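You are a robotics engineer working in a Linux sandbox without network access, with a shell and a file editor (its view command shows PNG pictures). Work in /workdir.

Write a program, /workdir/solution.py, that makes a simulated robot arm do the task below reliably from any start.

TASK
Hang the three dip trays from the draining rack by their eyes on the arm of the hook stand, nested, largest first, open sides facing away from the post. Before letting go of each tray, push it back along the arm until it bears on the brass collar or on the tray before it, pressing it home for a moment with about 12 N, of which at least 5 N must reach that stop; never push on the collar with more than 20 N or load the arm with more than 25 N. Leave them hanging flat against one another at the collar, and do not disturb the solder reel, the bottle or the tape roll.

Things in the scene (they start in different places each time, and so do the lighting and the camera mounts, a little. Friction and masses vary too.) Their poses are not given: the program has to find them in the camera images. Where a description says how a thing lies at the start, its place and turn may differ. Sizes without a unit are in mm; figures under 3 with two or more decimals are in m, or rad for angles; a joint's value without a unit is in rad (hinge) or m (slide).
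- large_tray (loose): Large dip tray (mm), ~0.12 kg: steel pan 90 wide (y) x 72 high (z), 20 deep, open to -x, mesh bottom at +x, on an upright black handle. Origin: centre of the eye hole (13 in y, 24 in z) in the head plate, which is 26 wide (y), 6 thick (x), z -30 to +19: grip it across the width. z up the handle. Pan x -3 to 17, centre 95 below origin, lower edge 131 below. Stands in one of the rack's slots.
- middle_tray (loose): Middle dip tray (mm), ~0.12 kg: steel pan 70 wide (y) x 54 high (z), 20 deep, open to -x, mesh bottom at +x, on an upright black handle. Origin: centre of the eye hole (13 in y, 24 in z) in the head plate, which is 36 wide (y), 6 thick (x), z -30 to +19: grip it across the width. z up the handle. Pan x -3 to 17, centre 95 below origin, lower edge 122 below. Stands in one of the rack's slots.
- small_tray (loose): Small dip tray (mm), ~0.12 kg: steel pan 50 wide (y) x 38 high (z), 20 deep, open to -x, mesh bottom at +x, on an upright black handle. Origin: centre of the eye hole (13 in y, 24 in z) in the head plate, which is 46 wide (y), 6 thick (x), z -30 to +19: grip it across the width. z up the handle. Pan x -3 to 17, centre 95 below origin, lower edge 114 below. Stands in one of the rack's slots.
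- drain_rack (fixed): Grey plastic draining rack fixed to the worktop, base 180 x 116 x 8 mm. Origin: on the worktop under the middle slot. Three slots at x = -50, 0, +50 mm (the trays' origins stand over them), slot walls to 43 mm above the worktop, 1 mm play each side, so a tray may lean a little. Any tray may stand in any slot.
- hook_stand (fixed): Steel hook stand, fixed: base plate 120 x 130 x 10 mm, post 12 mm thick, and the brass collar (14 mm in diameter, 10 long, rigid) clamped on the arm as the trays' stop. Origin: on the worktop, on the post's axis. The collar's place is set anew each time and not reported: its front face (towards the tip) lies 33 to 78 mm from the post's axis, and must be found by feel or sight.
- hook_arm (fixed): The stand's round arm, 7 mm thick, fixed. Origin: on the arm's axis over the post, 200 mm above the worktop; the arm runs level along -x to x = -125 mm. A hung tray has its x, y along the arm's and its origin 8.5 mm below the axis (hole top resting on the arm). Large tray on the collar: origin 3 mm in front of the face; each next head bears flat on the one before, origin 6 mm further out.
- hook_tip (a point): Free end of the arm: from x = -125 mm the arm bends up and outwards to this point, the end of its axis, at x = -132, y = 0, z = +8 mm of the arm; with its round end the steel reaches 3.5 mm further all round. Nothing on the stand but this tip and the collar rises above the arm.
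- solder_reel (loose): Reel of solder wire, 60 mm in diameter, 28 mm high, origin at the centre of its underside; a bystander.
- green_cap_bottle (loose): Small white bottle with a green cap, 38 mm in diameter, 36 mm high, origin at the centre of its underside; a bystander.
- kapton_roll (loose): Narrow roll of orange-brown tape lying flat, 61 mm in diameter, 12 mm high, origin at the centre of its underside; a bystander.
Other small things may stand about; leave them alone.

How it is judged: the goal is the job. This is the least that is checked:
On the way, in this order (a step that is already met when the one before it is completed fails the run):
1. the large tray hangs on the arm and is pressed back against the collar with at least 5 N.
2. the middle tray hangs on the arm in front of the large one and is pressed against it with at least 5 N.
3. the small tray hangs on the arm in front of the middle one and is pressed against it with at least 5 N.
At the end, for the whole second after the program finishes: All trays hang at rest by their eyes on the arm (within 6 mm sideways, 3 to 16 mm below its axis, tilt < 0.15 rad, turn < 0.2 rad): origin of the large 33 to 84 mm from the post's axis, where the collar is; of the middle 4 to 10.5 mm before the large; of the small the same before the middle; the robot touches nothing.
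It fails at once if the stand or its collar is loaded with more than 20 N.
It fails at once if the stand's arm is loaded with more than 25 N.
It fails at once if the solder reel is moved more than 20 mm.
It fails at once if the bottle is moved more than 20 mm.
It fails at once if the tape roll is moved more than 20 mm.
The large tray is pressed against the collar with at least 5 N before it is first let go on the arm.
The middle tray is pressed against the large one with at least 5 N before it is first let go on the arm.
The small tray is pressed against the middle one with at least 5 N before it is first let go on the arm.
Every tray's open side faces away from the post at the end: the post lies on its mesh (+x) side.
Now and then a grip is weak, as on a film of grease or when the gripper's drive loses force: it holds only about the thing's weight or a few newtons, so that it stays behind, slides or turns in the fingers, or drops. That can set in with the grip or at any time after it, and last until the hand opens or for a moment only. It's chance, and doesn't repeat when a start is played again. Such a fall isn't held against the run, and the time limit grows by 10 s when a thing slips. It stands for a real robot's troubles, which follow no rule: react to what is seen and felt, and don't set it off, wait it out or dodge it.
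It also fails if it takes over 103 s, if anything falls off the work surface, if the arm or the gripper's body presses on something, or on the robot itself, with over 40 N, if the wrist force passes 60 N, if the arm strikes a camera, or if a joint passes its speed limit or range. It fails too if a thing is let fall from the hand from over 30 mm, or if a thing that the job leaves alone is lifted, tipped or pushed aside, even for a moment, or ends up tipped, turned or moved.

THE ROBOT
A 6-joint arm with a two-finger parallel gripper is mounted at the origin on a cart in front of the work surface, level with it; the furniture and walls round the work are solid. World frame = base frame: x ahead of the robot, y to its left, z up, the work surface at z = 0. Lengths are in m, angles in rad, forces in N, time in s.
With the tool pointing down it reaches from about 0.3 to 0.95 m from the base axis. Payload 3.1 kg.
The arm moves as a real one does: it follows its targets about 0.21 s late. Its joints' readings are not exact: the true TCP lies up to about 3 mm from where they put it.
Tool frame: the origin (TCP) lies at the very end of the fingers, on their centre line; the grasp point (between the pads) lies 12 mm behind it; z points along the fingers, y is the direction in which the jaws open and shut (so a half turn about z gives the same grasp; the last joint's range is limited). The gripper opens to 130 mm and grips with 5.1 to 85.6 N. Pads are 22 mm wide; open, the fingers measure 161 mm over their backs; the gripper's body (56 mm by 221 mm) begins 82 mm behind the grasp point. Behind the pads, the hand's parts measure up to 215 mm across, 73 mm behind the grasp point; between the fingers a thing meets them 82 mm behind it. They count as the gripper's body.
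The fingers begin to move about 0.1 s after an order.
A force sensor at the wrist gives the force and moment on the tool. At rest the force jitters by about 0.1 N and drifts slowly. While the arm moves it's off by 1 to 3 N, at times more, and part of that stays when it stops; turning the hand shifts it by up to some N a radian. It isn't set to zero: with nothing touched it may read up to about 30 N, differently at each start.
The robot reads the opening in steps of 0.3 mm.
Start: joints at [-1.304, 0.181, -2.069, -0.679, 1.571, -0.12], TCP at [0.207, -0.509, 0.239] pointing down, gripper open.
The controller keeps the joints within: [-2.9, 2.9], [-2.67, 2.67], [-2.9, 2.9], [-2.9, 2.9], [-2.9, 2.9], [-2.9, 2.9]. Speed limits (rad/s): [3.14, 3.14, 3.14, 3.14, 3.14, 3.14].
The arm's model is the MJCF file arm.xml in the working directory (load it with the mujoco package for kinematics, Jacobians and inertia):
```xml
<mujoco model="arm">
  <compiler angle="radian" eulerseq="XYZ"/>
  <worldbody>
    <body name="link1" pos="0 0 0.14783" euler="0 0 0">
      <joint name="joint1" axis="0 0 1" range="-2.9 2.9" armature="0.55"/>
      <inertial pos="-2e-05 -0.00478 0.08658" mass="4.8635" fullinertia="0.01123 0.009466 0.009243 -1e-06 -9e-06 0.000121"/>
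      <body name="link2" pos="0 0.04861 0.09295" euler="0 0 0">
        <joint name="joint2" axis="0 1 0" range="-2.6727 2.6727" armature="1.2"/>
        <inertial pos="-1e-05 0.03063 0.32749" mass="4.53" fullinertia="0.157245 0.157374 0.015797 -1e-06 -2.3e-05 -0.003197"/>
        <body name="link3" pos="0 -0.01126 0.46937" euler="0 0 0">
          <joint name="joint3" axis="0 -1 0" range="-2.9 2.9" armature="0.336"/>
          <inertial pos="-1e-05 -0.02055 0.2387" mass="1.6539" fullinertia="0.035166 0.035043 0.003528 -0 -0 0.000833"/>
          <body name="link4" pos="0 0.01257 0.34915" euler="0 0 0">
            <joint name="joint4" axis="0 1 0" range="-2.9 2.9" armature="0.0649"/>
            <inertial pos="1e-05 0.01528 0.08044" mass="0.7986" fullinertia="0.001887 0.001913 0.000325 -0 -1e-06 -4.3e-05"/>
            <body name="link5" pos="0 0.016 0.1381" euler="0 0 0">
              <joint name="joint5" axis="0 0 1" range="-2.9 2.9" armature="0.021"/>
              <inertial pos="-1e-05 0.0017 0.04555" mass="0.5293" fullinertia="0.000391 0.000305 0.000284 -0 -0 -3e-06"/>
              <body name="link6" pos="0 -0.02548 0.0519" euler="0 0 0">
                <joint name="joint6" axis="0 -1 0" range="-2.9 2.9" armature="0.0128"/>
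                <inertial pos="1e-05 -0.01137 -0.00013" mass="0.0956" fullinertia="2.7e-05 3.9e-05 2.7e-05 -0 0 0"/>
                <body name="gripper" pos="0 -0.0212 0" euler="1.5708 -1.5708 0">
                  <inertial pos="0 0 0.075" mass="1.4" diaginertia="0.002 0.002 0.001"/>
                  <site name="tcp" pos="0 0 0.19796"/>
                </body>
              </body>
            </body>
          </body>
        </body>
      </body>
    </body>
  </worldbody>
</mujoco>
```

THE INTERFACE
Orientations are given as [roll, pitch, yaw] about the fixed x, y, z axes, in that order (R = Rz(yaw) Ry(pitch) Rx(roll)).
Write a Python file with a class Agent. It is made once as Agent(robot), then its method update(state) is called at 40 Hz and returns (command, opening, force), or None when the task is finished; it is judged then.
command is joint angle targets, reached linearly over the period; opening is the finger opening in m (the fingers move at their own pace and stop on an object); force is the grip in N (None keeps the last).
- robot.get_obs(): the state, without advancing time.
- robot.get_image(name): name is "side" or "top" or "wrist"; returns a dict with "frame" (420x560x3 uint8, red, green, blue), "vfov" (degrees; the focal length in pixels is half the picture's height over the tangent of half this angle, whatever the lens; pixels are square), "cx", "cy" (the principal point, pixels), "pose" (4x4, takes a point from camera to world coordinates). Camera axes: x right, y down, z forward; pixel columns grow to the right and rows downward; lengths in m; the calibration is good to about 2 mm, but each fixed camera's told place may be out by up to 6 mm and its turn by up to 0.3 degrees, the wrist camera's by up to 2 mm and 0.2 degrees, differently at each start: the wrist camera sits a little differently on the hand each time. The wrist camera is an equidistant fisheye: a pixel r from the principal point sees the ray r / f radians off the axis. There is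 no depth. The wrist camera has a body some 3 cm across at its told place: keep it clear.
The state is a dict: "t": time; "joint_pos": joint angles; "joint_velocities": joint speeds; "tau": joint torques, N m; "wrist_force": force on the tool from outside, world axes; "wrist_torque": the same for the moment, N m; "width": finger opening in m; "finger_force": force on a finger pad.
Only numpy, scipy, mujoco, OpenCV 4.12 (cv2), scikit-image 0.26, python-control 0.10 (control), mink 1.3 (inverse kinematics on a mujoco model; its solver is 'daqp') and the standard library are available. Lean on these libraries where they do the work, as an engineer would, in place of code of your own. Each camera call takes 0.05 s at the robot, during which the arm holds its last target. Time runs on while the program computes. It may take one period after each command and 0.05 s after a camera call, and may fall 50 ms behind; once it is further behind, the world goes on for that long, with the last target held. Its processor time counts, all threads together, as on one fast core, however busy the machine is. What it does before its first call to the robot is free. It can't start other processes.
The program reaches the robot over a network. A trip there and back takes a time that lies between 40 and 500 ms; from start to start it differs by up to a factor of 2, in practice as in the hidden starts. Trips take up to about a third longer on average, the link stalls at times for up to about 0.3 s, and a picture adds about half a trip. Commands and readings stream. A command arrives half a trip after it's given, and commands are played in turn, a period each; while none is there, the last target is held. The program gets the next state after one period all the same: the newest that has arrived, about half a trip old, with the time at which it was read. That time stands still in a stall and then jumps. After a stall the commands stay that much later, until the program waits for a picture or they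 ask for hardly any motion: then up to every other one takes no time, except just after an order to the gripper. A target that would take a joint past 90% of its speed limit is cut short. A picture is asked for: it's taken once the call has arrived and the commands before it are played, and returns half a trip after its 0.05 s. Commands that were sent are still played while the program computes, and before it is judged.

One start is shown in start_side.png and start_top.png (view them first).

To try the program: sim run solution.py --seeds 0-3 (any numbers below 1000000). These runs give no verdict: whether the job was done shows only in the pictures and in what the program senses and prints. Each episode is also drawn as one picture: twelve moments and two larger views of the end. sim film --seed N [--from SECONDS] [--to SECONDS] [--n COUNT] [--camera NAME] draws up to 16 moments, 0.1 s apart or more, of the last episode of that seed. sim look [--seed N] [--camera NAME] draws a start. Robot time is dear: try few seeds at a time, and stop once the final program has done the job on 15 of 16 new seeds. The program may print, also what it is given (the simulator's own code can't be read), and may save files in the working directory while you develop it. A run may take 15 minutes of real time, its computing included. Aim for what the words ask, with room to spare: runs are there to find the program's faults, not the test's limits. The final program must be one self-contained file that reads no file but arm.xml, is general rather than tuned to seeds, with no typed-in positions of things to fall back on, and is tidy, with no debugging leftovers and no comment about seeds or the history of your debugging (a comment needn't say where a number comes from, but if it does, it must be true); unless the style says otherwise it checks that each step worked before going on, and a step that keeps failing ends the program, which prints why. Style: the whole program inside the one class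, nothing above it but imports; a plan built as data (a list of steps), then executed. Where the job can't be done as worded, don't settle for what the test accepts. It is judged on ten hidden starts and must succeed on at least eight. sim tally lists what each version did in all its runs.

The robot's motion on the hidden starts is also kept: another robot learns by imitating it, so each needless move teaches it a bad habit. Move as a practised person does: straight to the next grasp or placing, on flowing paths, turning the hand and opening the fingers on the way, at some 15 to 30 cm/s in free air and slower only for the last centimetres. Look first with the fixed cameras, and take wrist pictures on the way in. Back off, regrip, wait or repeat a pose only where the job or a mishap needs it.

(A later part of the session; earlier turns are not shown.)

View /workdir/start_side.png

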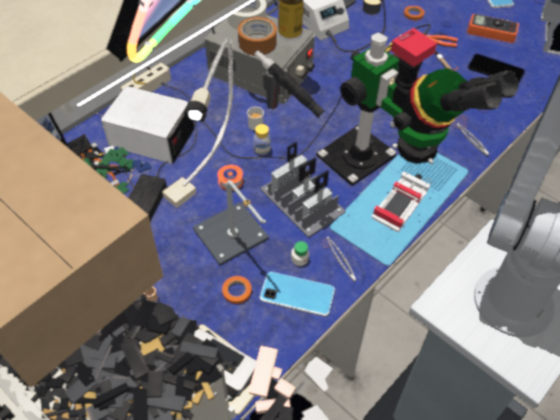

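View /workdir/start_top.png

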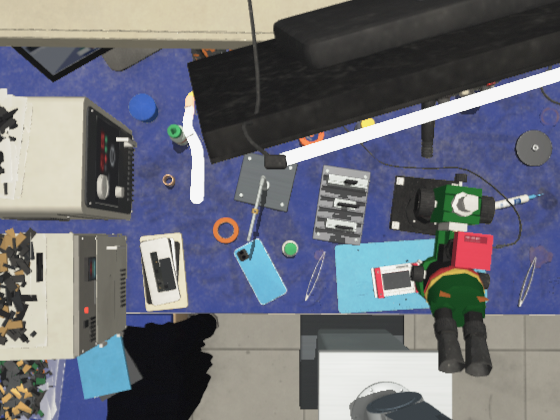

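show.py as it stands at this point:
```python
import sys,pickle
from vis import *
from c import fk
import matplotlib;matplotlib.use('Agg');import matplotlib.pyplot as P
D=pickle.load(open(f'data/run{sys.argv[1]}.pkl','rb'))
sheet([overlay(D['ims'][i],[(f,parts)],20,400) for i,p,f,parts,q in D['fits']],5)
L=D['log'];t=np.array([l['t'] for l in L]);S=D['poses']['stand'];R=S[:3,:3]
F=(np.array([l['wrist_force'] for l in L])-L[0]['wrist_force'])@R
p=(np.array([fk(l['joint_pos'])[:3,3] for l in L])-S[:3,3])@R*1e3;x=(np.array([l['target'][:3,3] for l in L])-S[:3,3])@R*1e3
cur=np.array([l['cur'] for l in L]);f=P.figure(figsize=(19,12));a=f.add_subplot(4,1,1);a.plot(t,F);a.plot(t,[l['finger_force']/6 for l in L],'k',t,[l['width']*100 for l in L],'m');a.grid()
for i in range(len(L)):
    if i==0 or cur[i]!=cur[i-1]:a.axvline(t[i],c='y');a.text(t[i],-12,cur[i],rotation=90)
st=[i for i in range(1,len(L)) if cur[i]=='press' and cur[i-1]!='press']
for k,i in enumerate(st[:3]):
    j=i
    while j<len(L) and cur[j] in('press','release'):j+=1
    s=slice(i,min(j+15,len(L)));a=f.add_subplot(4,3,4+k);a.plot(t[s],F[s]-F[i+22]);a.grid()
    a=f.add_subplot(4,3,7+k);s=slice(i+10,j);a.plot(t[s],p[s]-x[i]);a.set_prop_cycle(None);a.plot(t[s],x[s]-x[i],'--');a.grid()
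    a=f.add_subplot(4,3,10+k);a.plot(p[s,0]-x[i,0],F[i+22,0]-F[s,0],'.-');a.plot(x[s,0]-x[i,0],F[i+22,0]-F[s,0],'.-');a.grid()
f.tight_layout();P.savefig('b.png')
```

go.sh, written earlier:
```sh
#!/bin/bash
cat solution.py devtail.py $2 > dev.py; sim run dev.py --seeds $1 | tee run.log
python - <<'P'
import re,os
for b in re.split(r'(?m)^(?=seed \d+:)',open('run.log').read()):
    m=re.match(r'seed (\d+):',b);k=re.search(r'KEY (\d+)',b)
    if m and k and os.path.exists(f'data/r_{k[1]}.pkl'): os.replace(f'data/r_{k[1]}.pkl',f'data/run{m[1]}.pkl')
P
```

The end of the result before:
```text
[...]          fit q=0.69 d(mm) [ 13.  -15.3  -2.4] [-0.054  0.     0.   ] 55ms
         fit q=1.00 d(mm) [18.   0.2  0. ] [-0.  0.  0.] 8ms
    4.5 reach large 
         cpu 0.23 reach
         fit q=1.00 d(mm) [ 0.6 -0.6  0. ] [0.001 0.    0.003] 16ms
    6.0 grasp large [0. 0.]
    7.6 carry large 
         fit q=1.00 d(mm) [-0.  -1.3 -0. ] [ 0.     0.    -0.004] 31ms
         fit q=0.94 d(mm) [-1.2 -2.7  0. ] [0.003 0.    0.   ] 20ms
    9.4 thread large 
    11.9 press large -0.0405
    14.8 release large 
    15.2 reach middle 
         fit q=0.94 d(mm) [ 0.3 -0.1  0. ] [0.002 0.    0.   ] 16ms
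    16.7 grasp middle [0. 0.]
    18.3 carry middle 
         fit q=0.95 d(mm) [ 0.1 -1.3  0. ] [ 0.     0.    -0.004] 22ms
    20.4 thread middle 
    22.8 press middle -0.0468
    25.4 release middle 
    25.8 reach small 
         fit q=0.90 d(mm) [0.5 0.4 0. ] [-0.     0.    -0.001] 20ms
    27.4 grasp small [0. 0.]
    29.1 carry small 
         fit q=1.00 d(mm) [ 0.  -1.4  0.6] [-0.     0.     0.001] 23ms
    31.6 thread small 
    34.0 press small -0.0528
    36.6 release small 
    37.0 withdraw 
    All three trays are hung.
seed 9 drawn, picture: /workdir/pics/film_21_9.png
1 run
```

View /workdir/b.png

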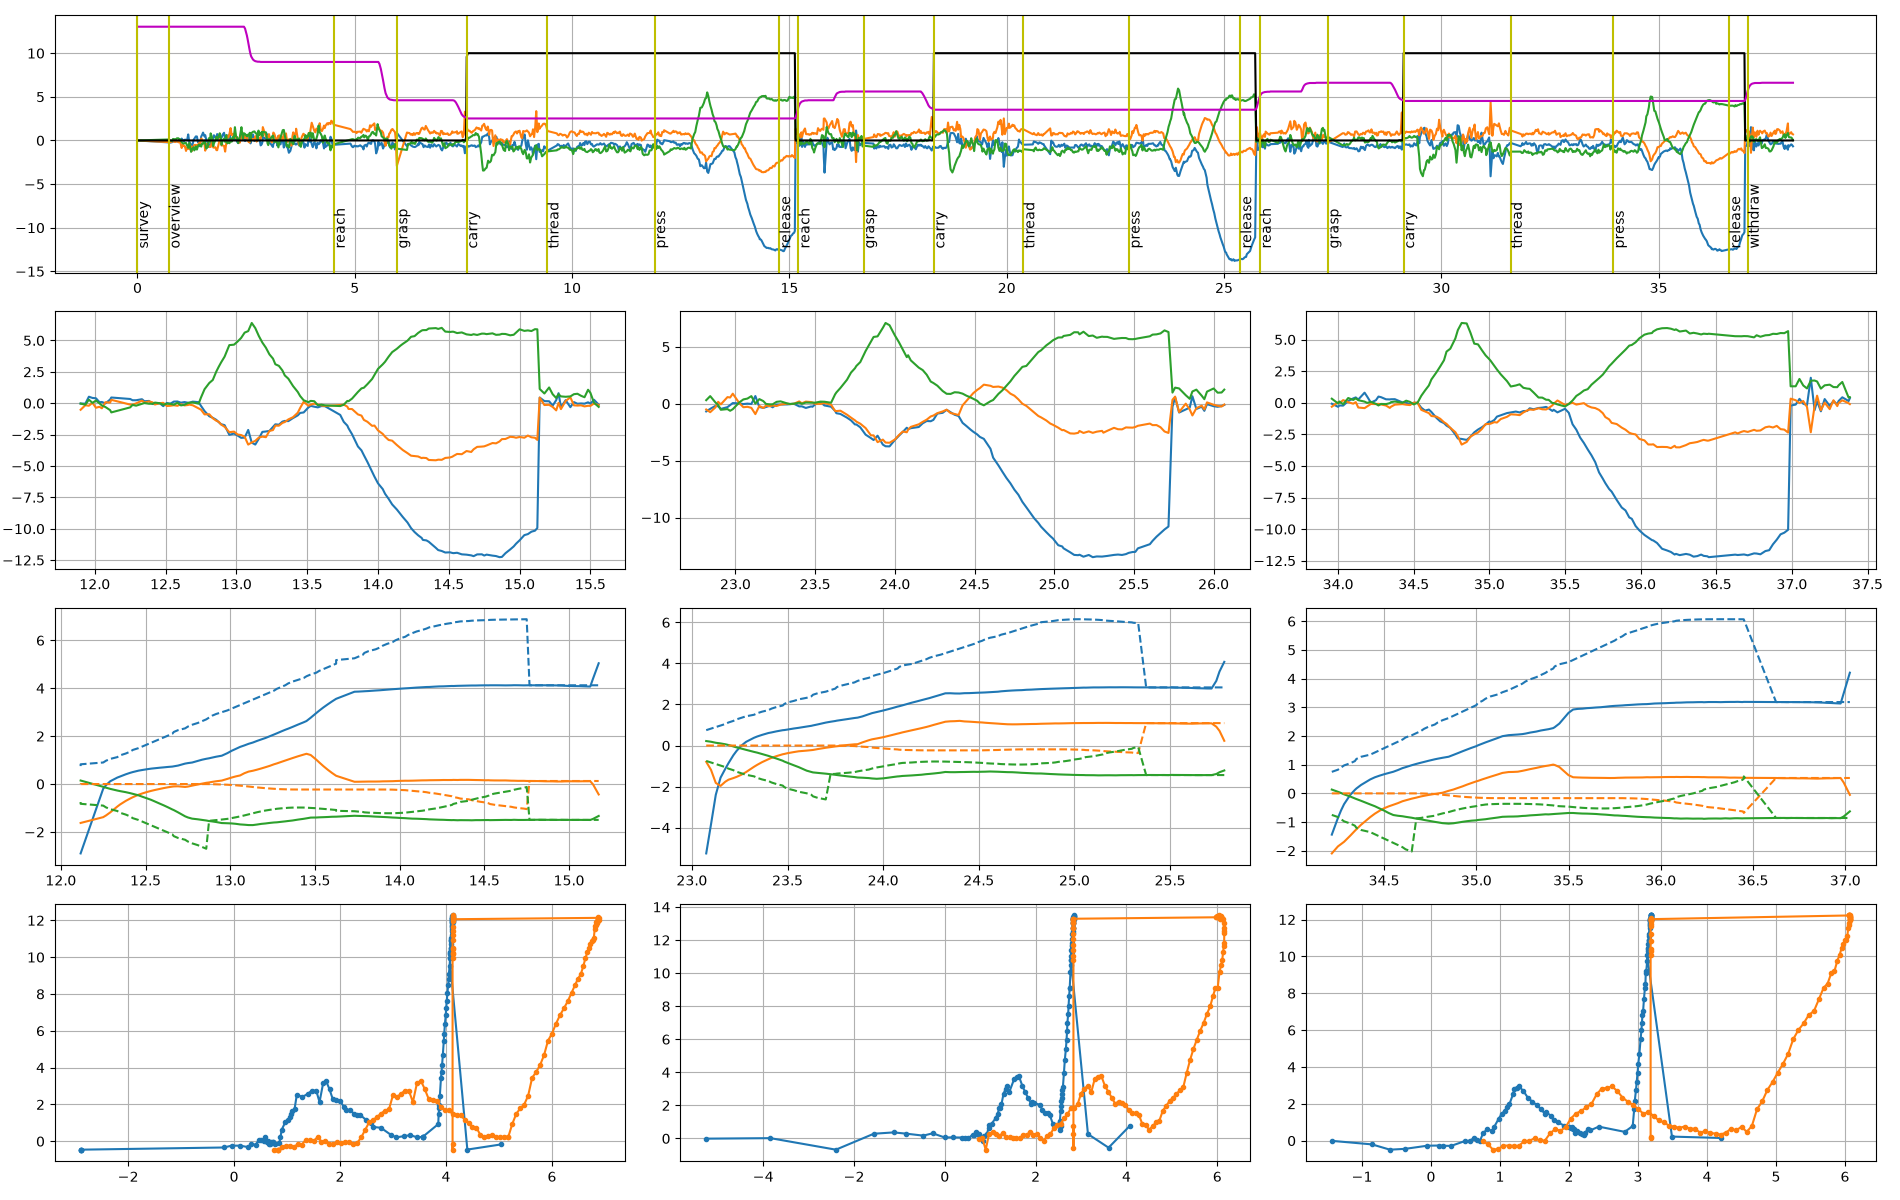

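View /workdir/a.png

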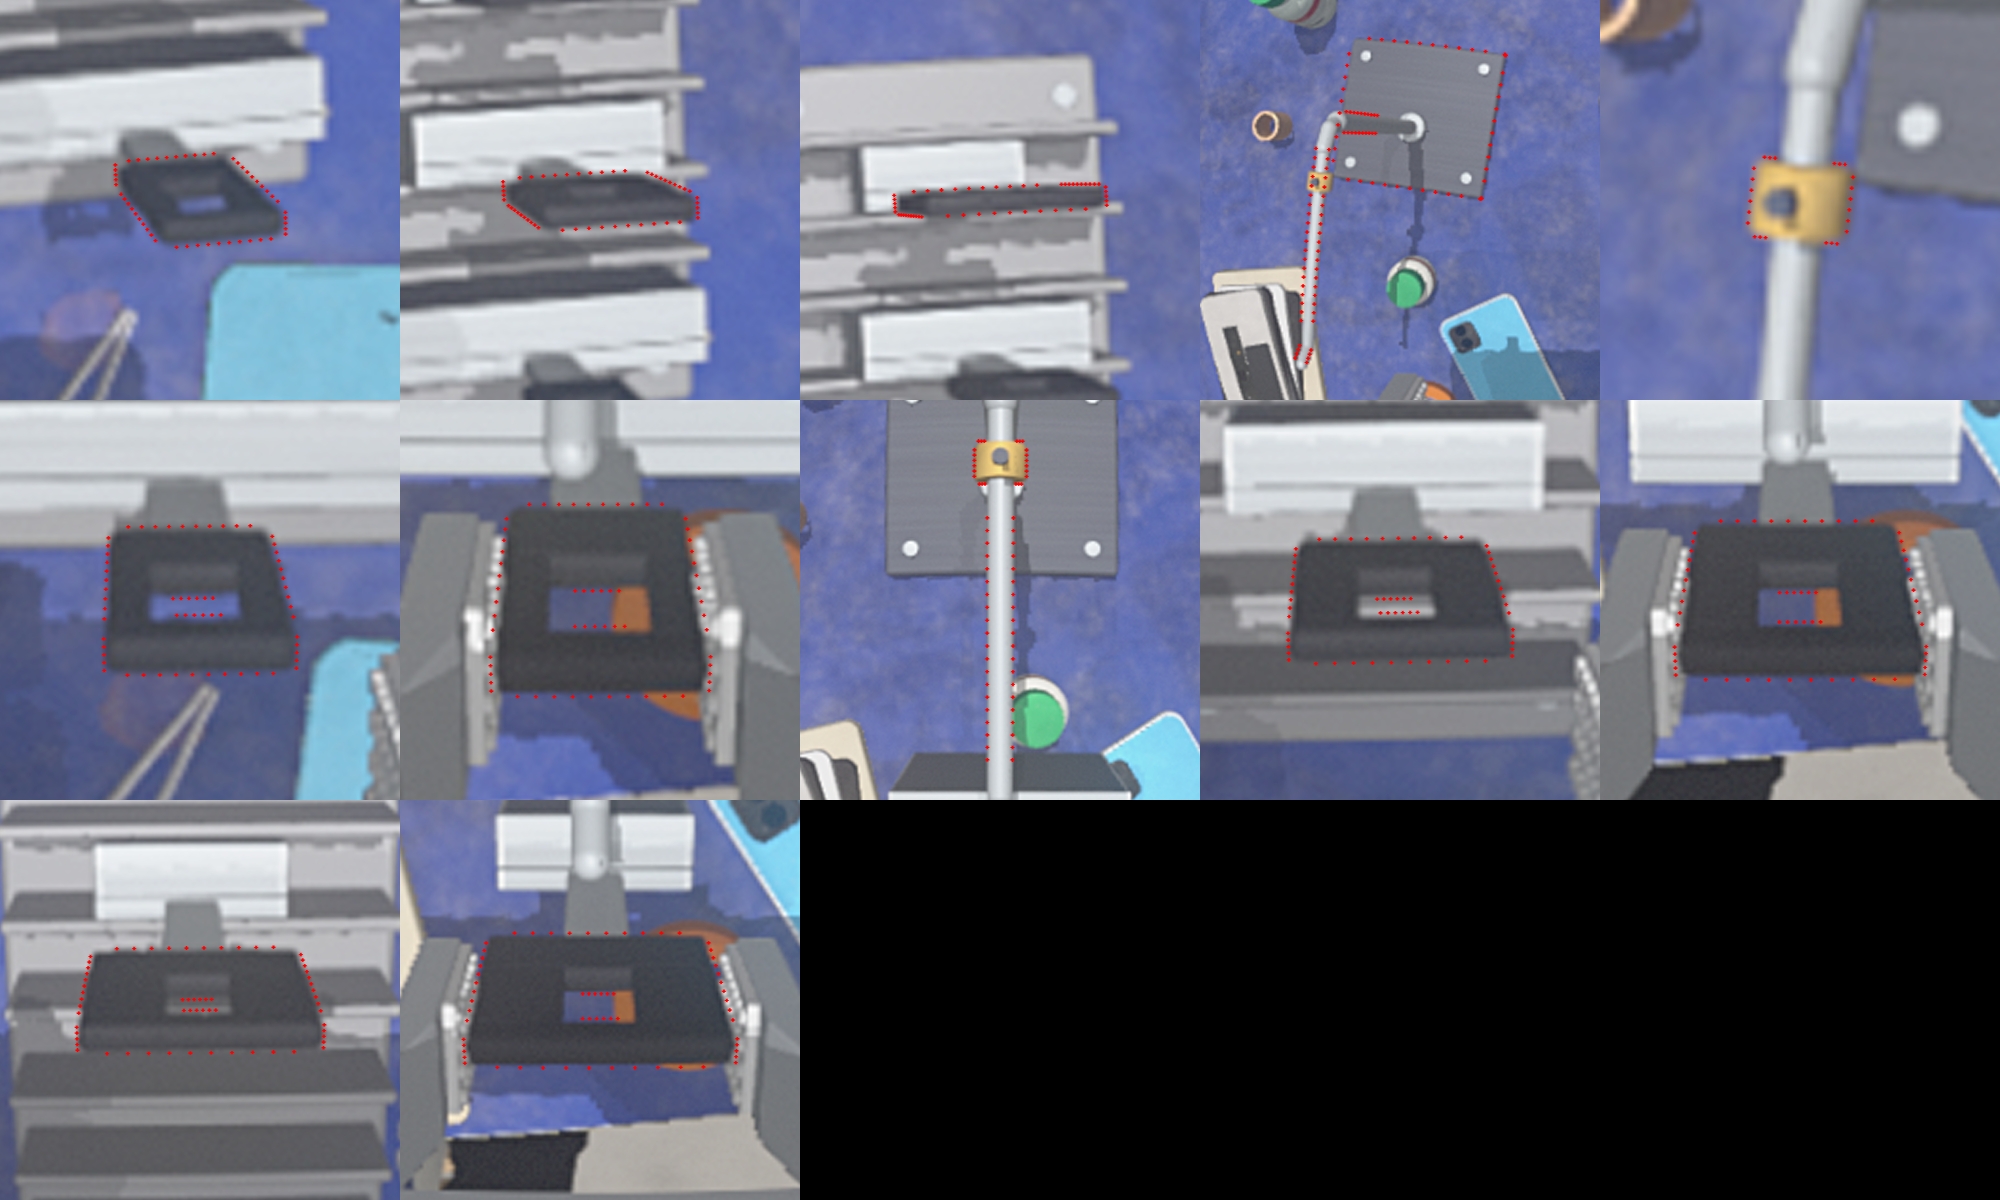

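View /workdir/pics/film_21_9.png

```bash
cd /workdir; ./go.sh 3 ; python show.py 3; ./go.sh 0
```

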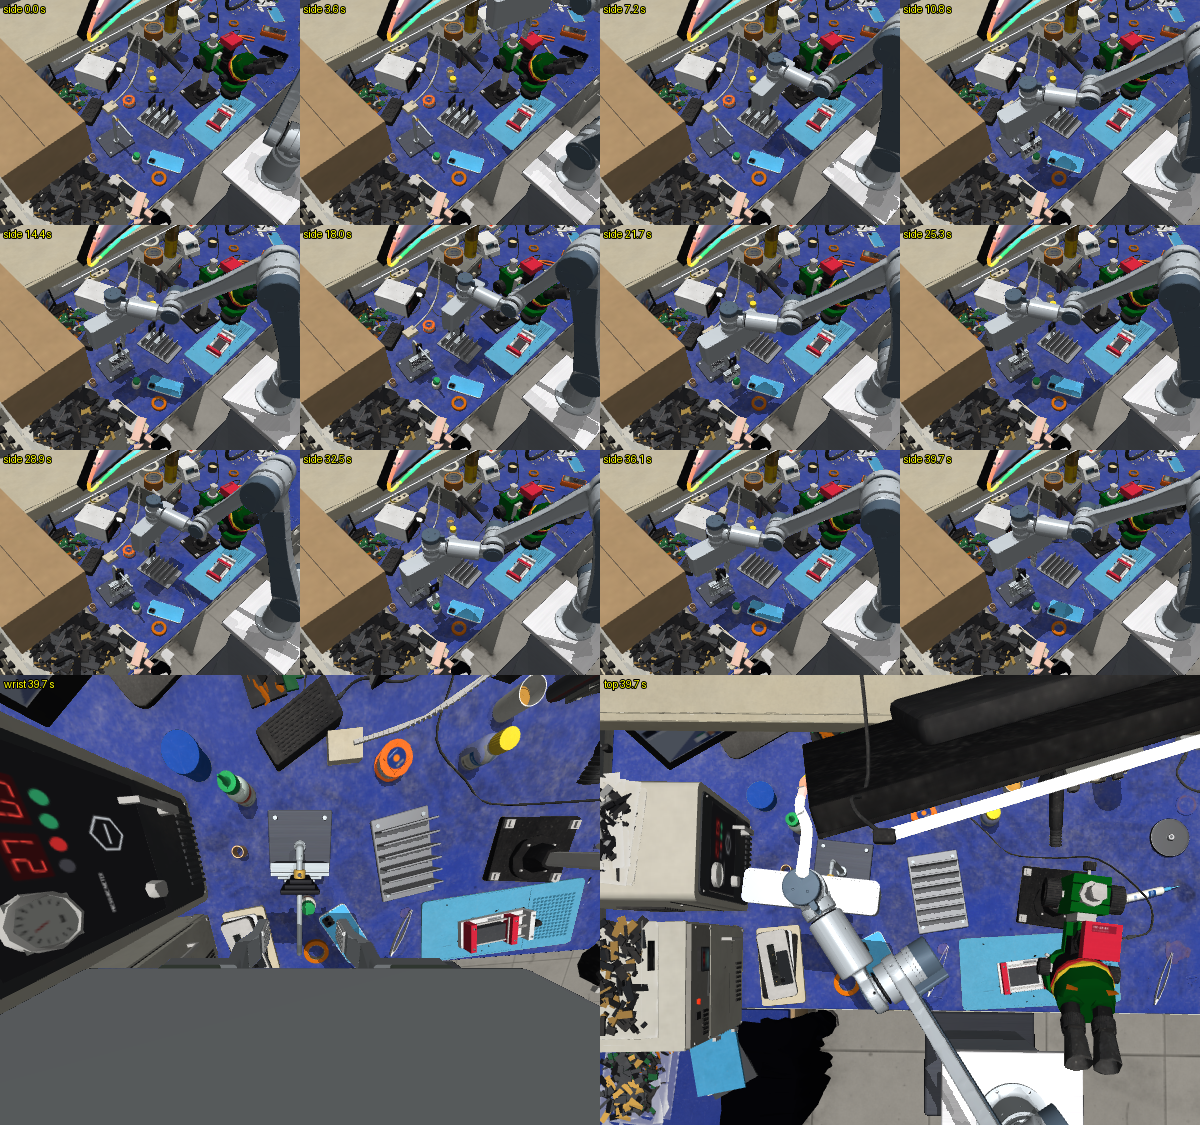

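```text
seed 3: ran (43.01 s, 0.46 s of it while the program computed)
  peaks (forces smoothed over 0.04 s; joint_speed as a share of its limit): {'wrist_N': 14.15, 'joint_speed': 0.26}
  printed:
    0.0 survey 
    KEY 1603694929
         cpu 0.25 survey
    0.9 overview 
         fit q=0.98 d(mm) [3.5 4.  0. ] [-0.  0.  0.] 12ms
         fit q=1.00 d(mm) [3.2 0.4 0. ] [-0.  0.  0.] 12ms
         fit q=1.00 d(mm) [3.4 5.2 0. ] [-0.  0.  0.] 12ms
         fit q=0.86 d(mm) [ 4.4  1.1 -4. ] [-0.032  0.     0.   ] 56ms
         fit q=0.96 d(mm) [3.4 0.  0. ] [0. 0. 0.] 8ms
    4.4 reach large 
         cpu 0.26 reach
         fit q=1.00 d(mm) [1.6 0.6 0. ] [-0.012  0.     0.01 ] 16ms
    6.0 grasp large [0.4  0.03]
    7.8 carry large 
         fit q=0.75 d(mm) [-0.  -0.5 -3.1] [0.    0.    0.104] 34ms
         fit q=0.86 d(mm) [-1.3 -4.5  0. ] [0.009 0.    0.   ] 16ms
    10.5 thread large 
    13.1 press large -0.0551
    17.2 release large 
    17.7 reach middle 
         fit q=1.00 d(mm) [1.4 0.5 0. ] [-0.008  0.     0.001] 20ms
    19.4 grasp middle [0.3  0.12]
    21.4 carry middle 
         fit q=0.78 d(mm) [-0.2 -0.4 -1.8] [-0.     0.     0.084] 26ms
    23.5 thread middle 
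    26.0 press middle -0.059
    28.2 release middle 
    28.6 reach small 
         fit q=1.00 d(mm) [ 1.2 -0.6  0. ] [-0.011  0.    -0.004] 16ms
    30.5 grasp small [0.4  0.15]
    32.5 carry small 
         fit q=0.83 d(mm) [ 0.1 -0.5 -2.5] [0.    0.    0.112] 24ms
    34.5 thread small 
    36.9 press small -0.0664
    39.9 release small 
    40.3 withdraw 
    All three trays are hung.
seed 3 drawn, picture: /workdir/pics/film_22_3.png
1 run
seed 0: ran (9.29 s, 0.47 s of it while the program computed)
  peaks (forces smoothed over 0.04 s; joint_speed as a share of its limit): {'wrist_N': 1.67, 'joint_speed': 0.25}
  printed:
    0.0 survey 
    KEY 4268049931
         cpu 0.23 survey
    0.9 overview 
         fit q=1.00 d(mm) [2.8 5.5 0. ] [0. 0. 0.] 12ms
         fit q=1.00 d(mm) [2.6 5.5 0. ] [0. 0. 0.] 4ms
         fit q=0.98 d(mm) [ 2.5 -3.6  0. ] [0. 0. 0.] 8ms
         fit q=0.78 d(mm) [14.4 -7.8 -2.6] [-0.008  0.     0.   ] 48ms
         fit q=1.00 d(mm) [-5.3 -0.2  0. ] [0. 0. 0.] 8ms
    4.4 reach large 
         cpu 0.24 reach
         fit q=1.00 d(mm) [0.8 0.4 0. ] [-0.004  0.     0.004] 19ms
    5.9 grasp large [0.2  0.12]
    7.8 carry large 
    carry large: no clear route
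seed 0 drawn, picture: /workdir/pics/film_23_0.png
1 run
```

View /workdir/a.png

View /workdir/b.png

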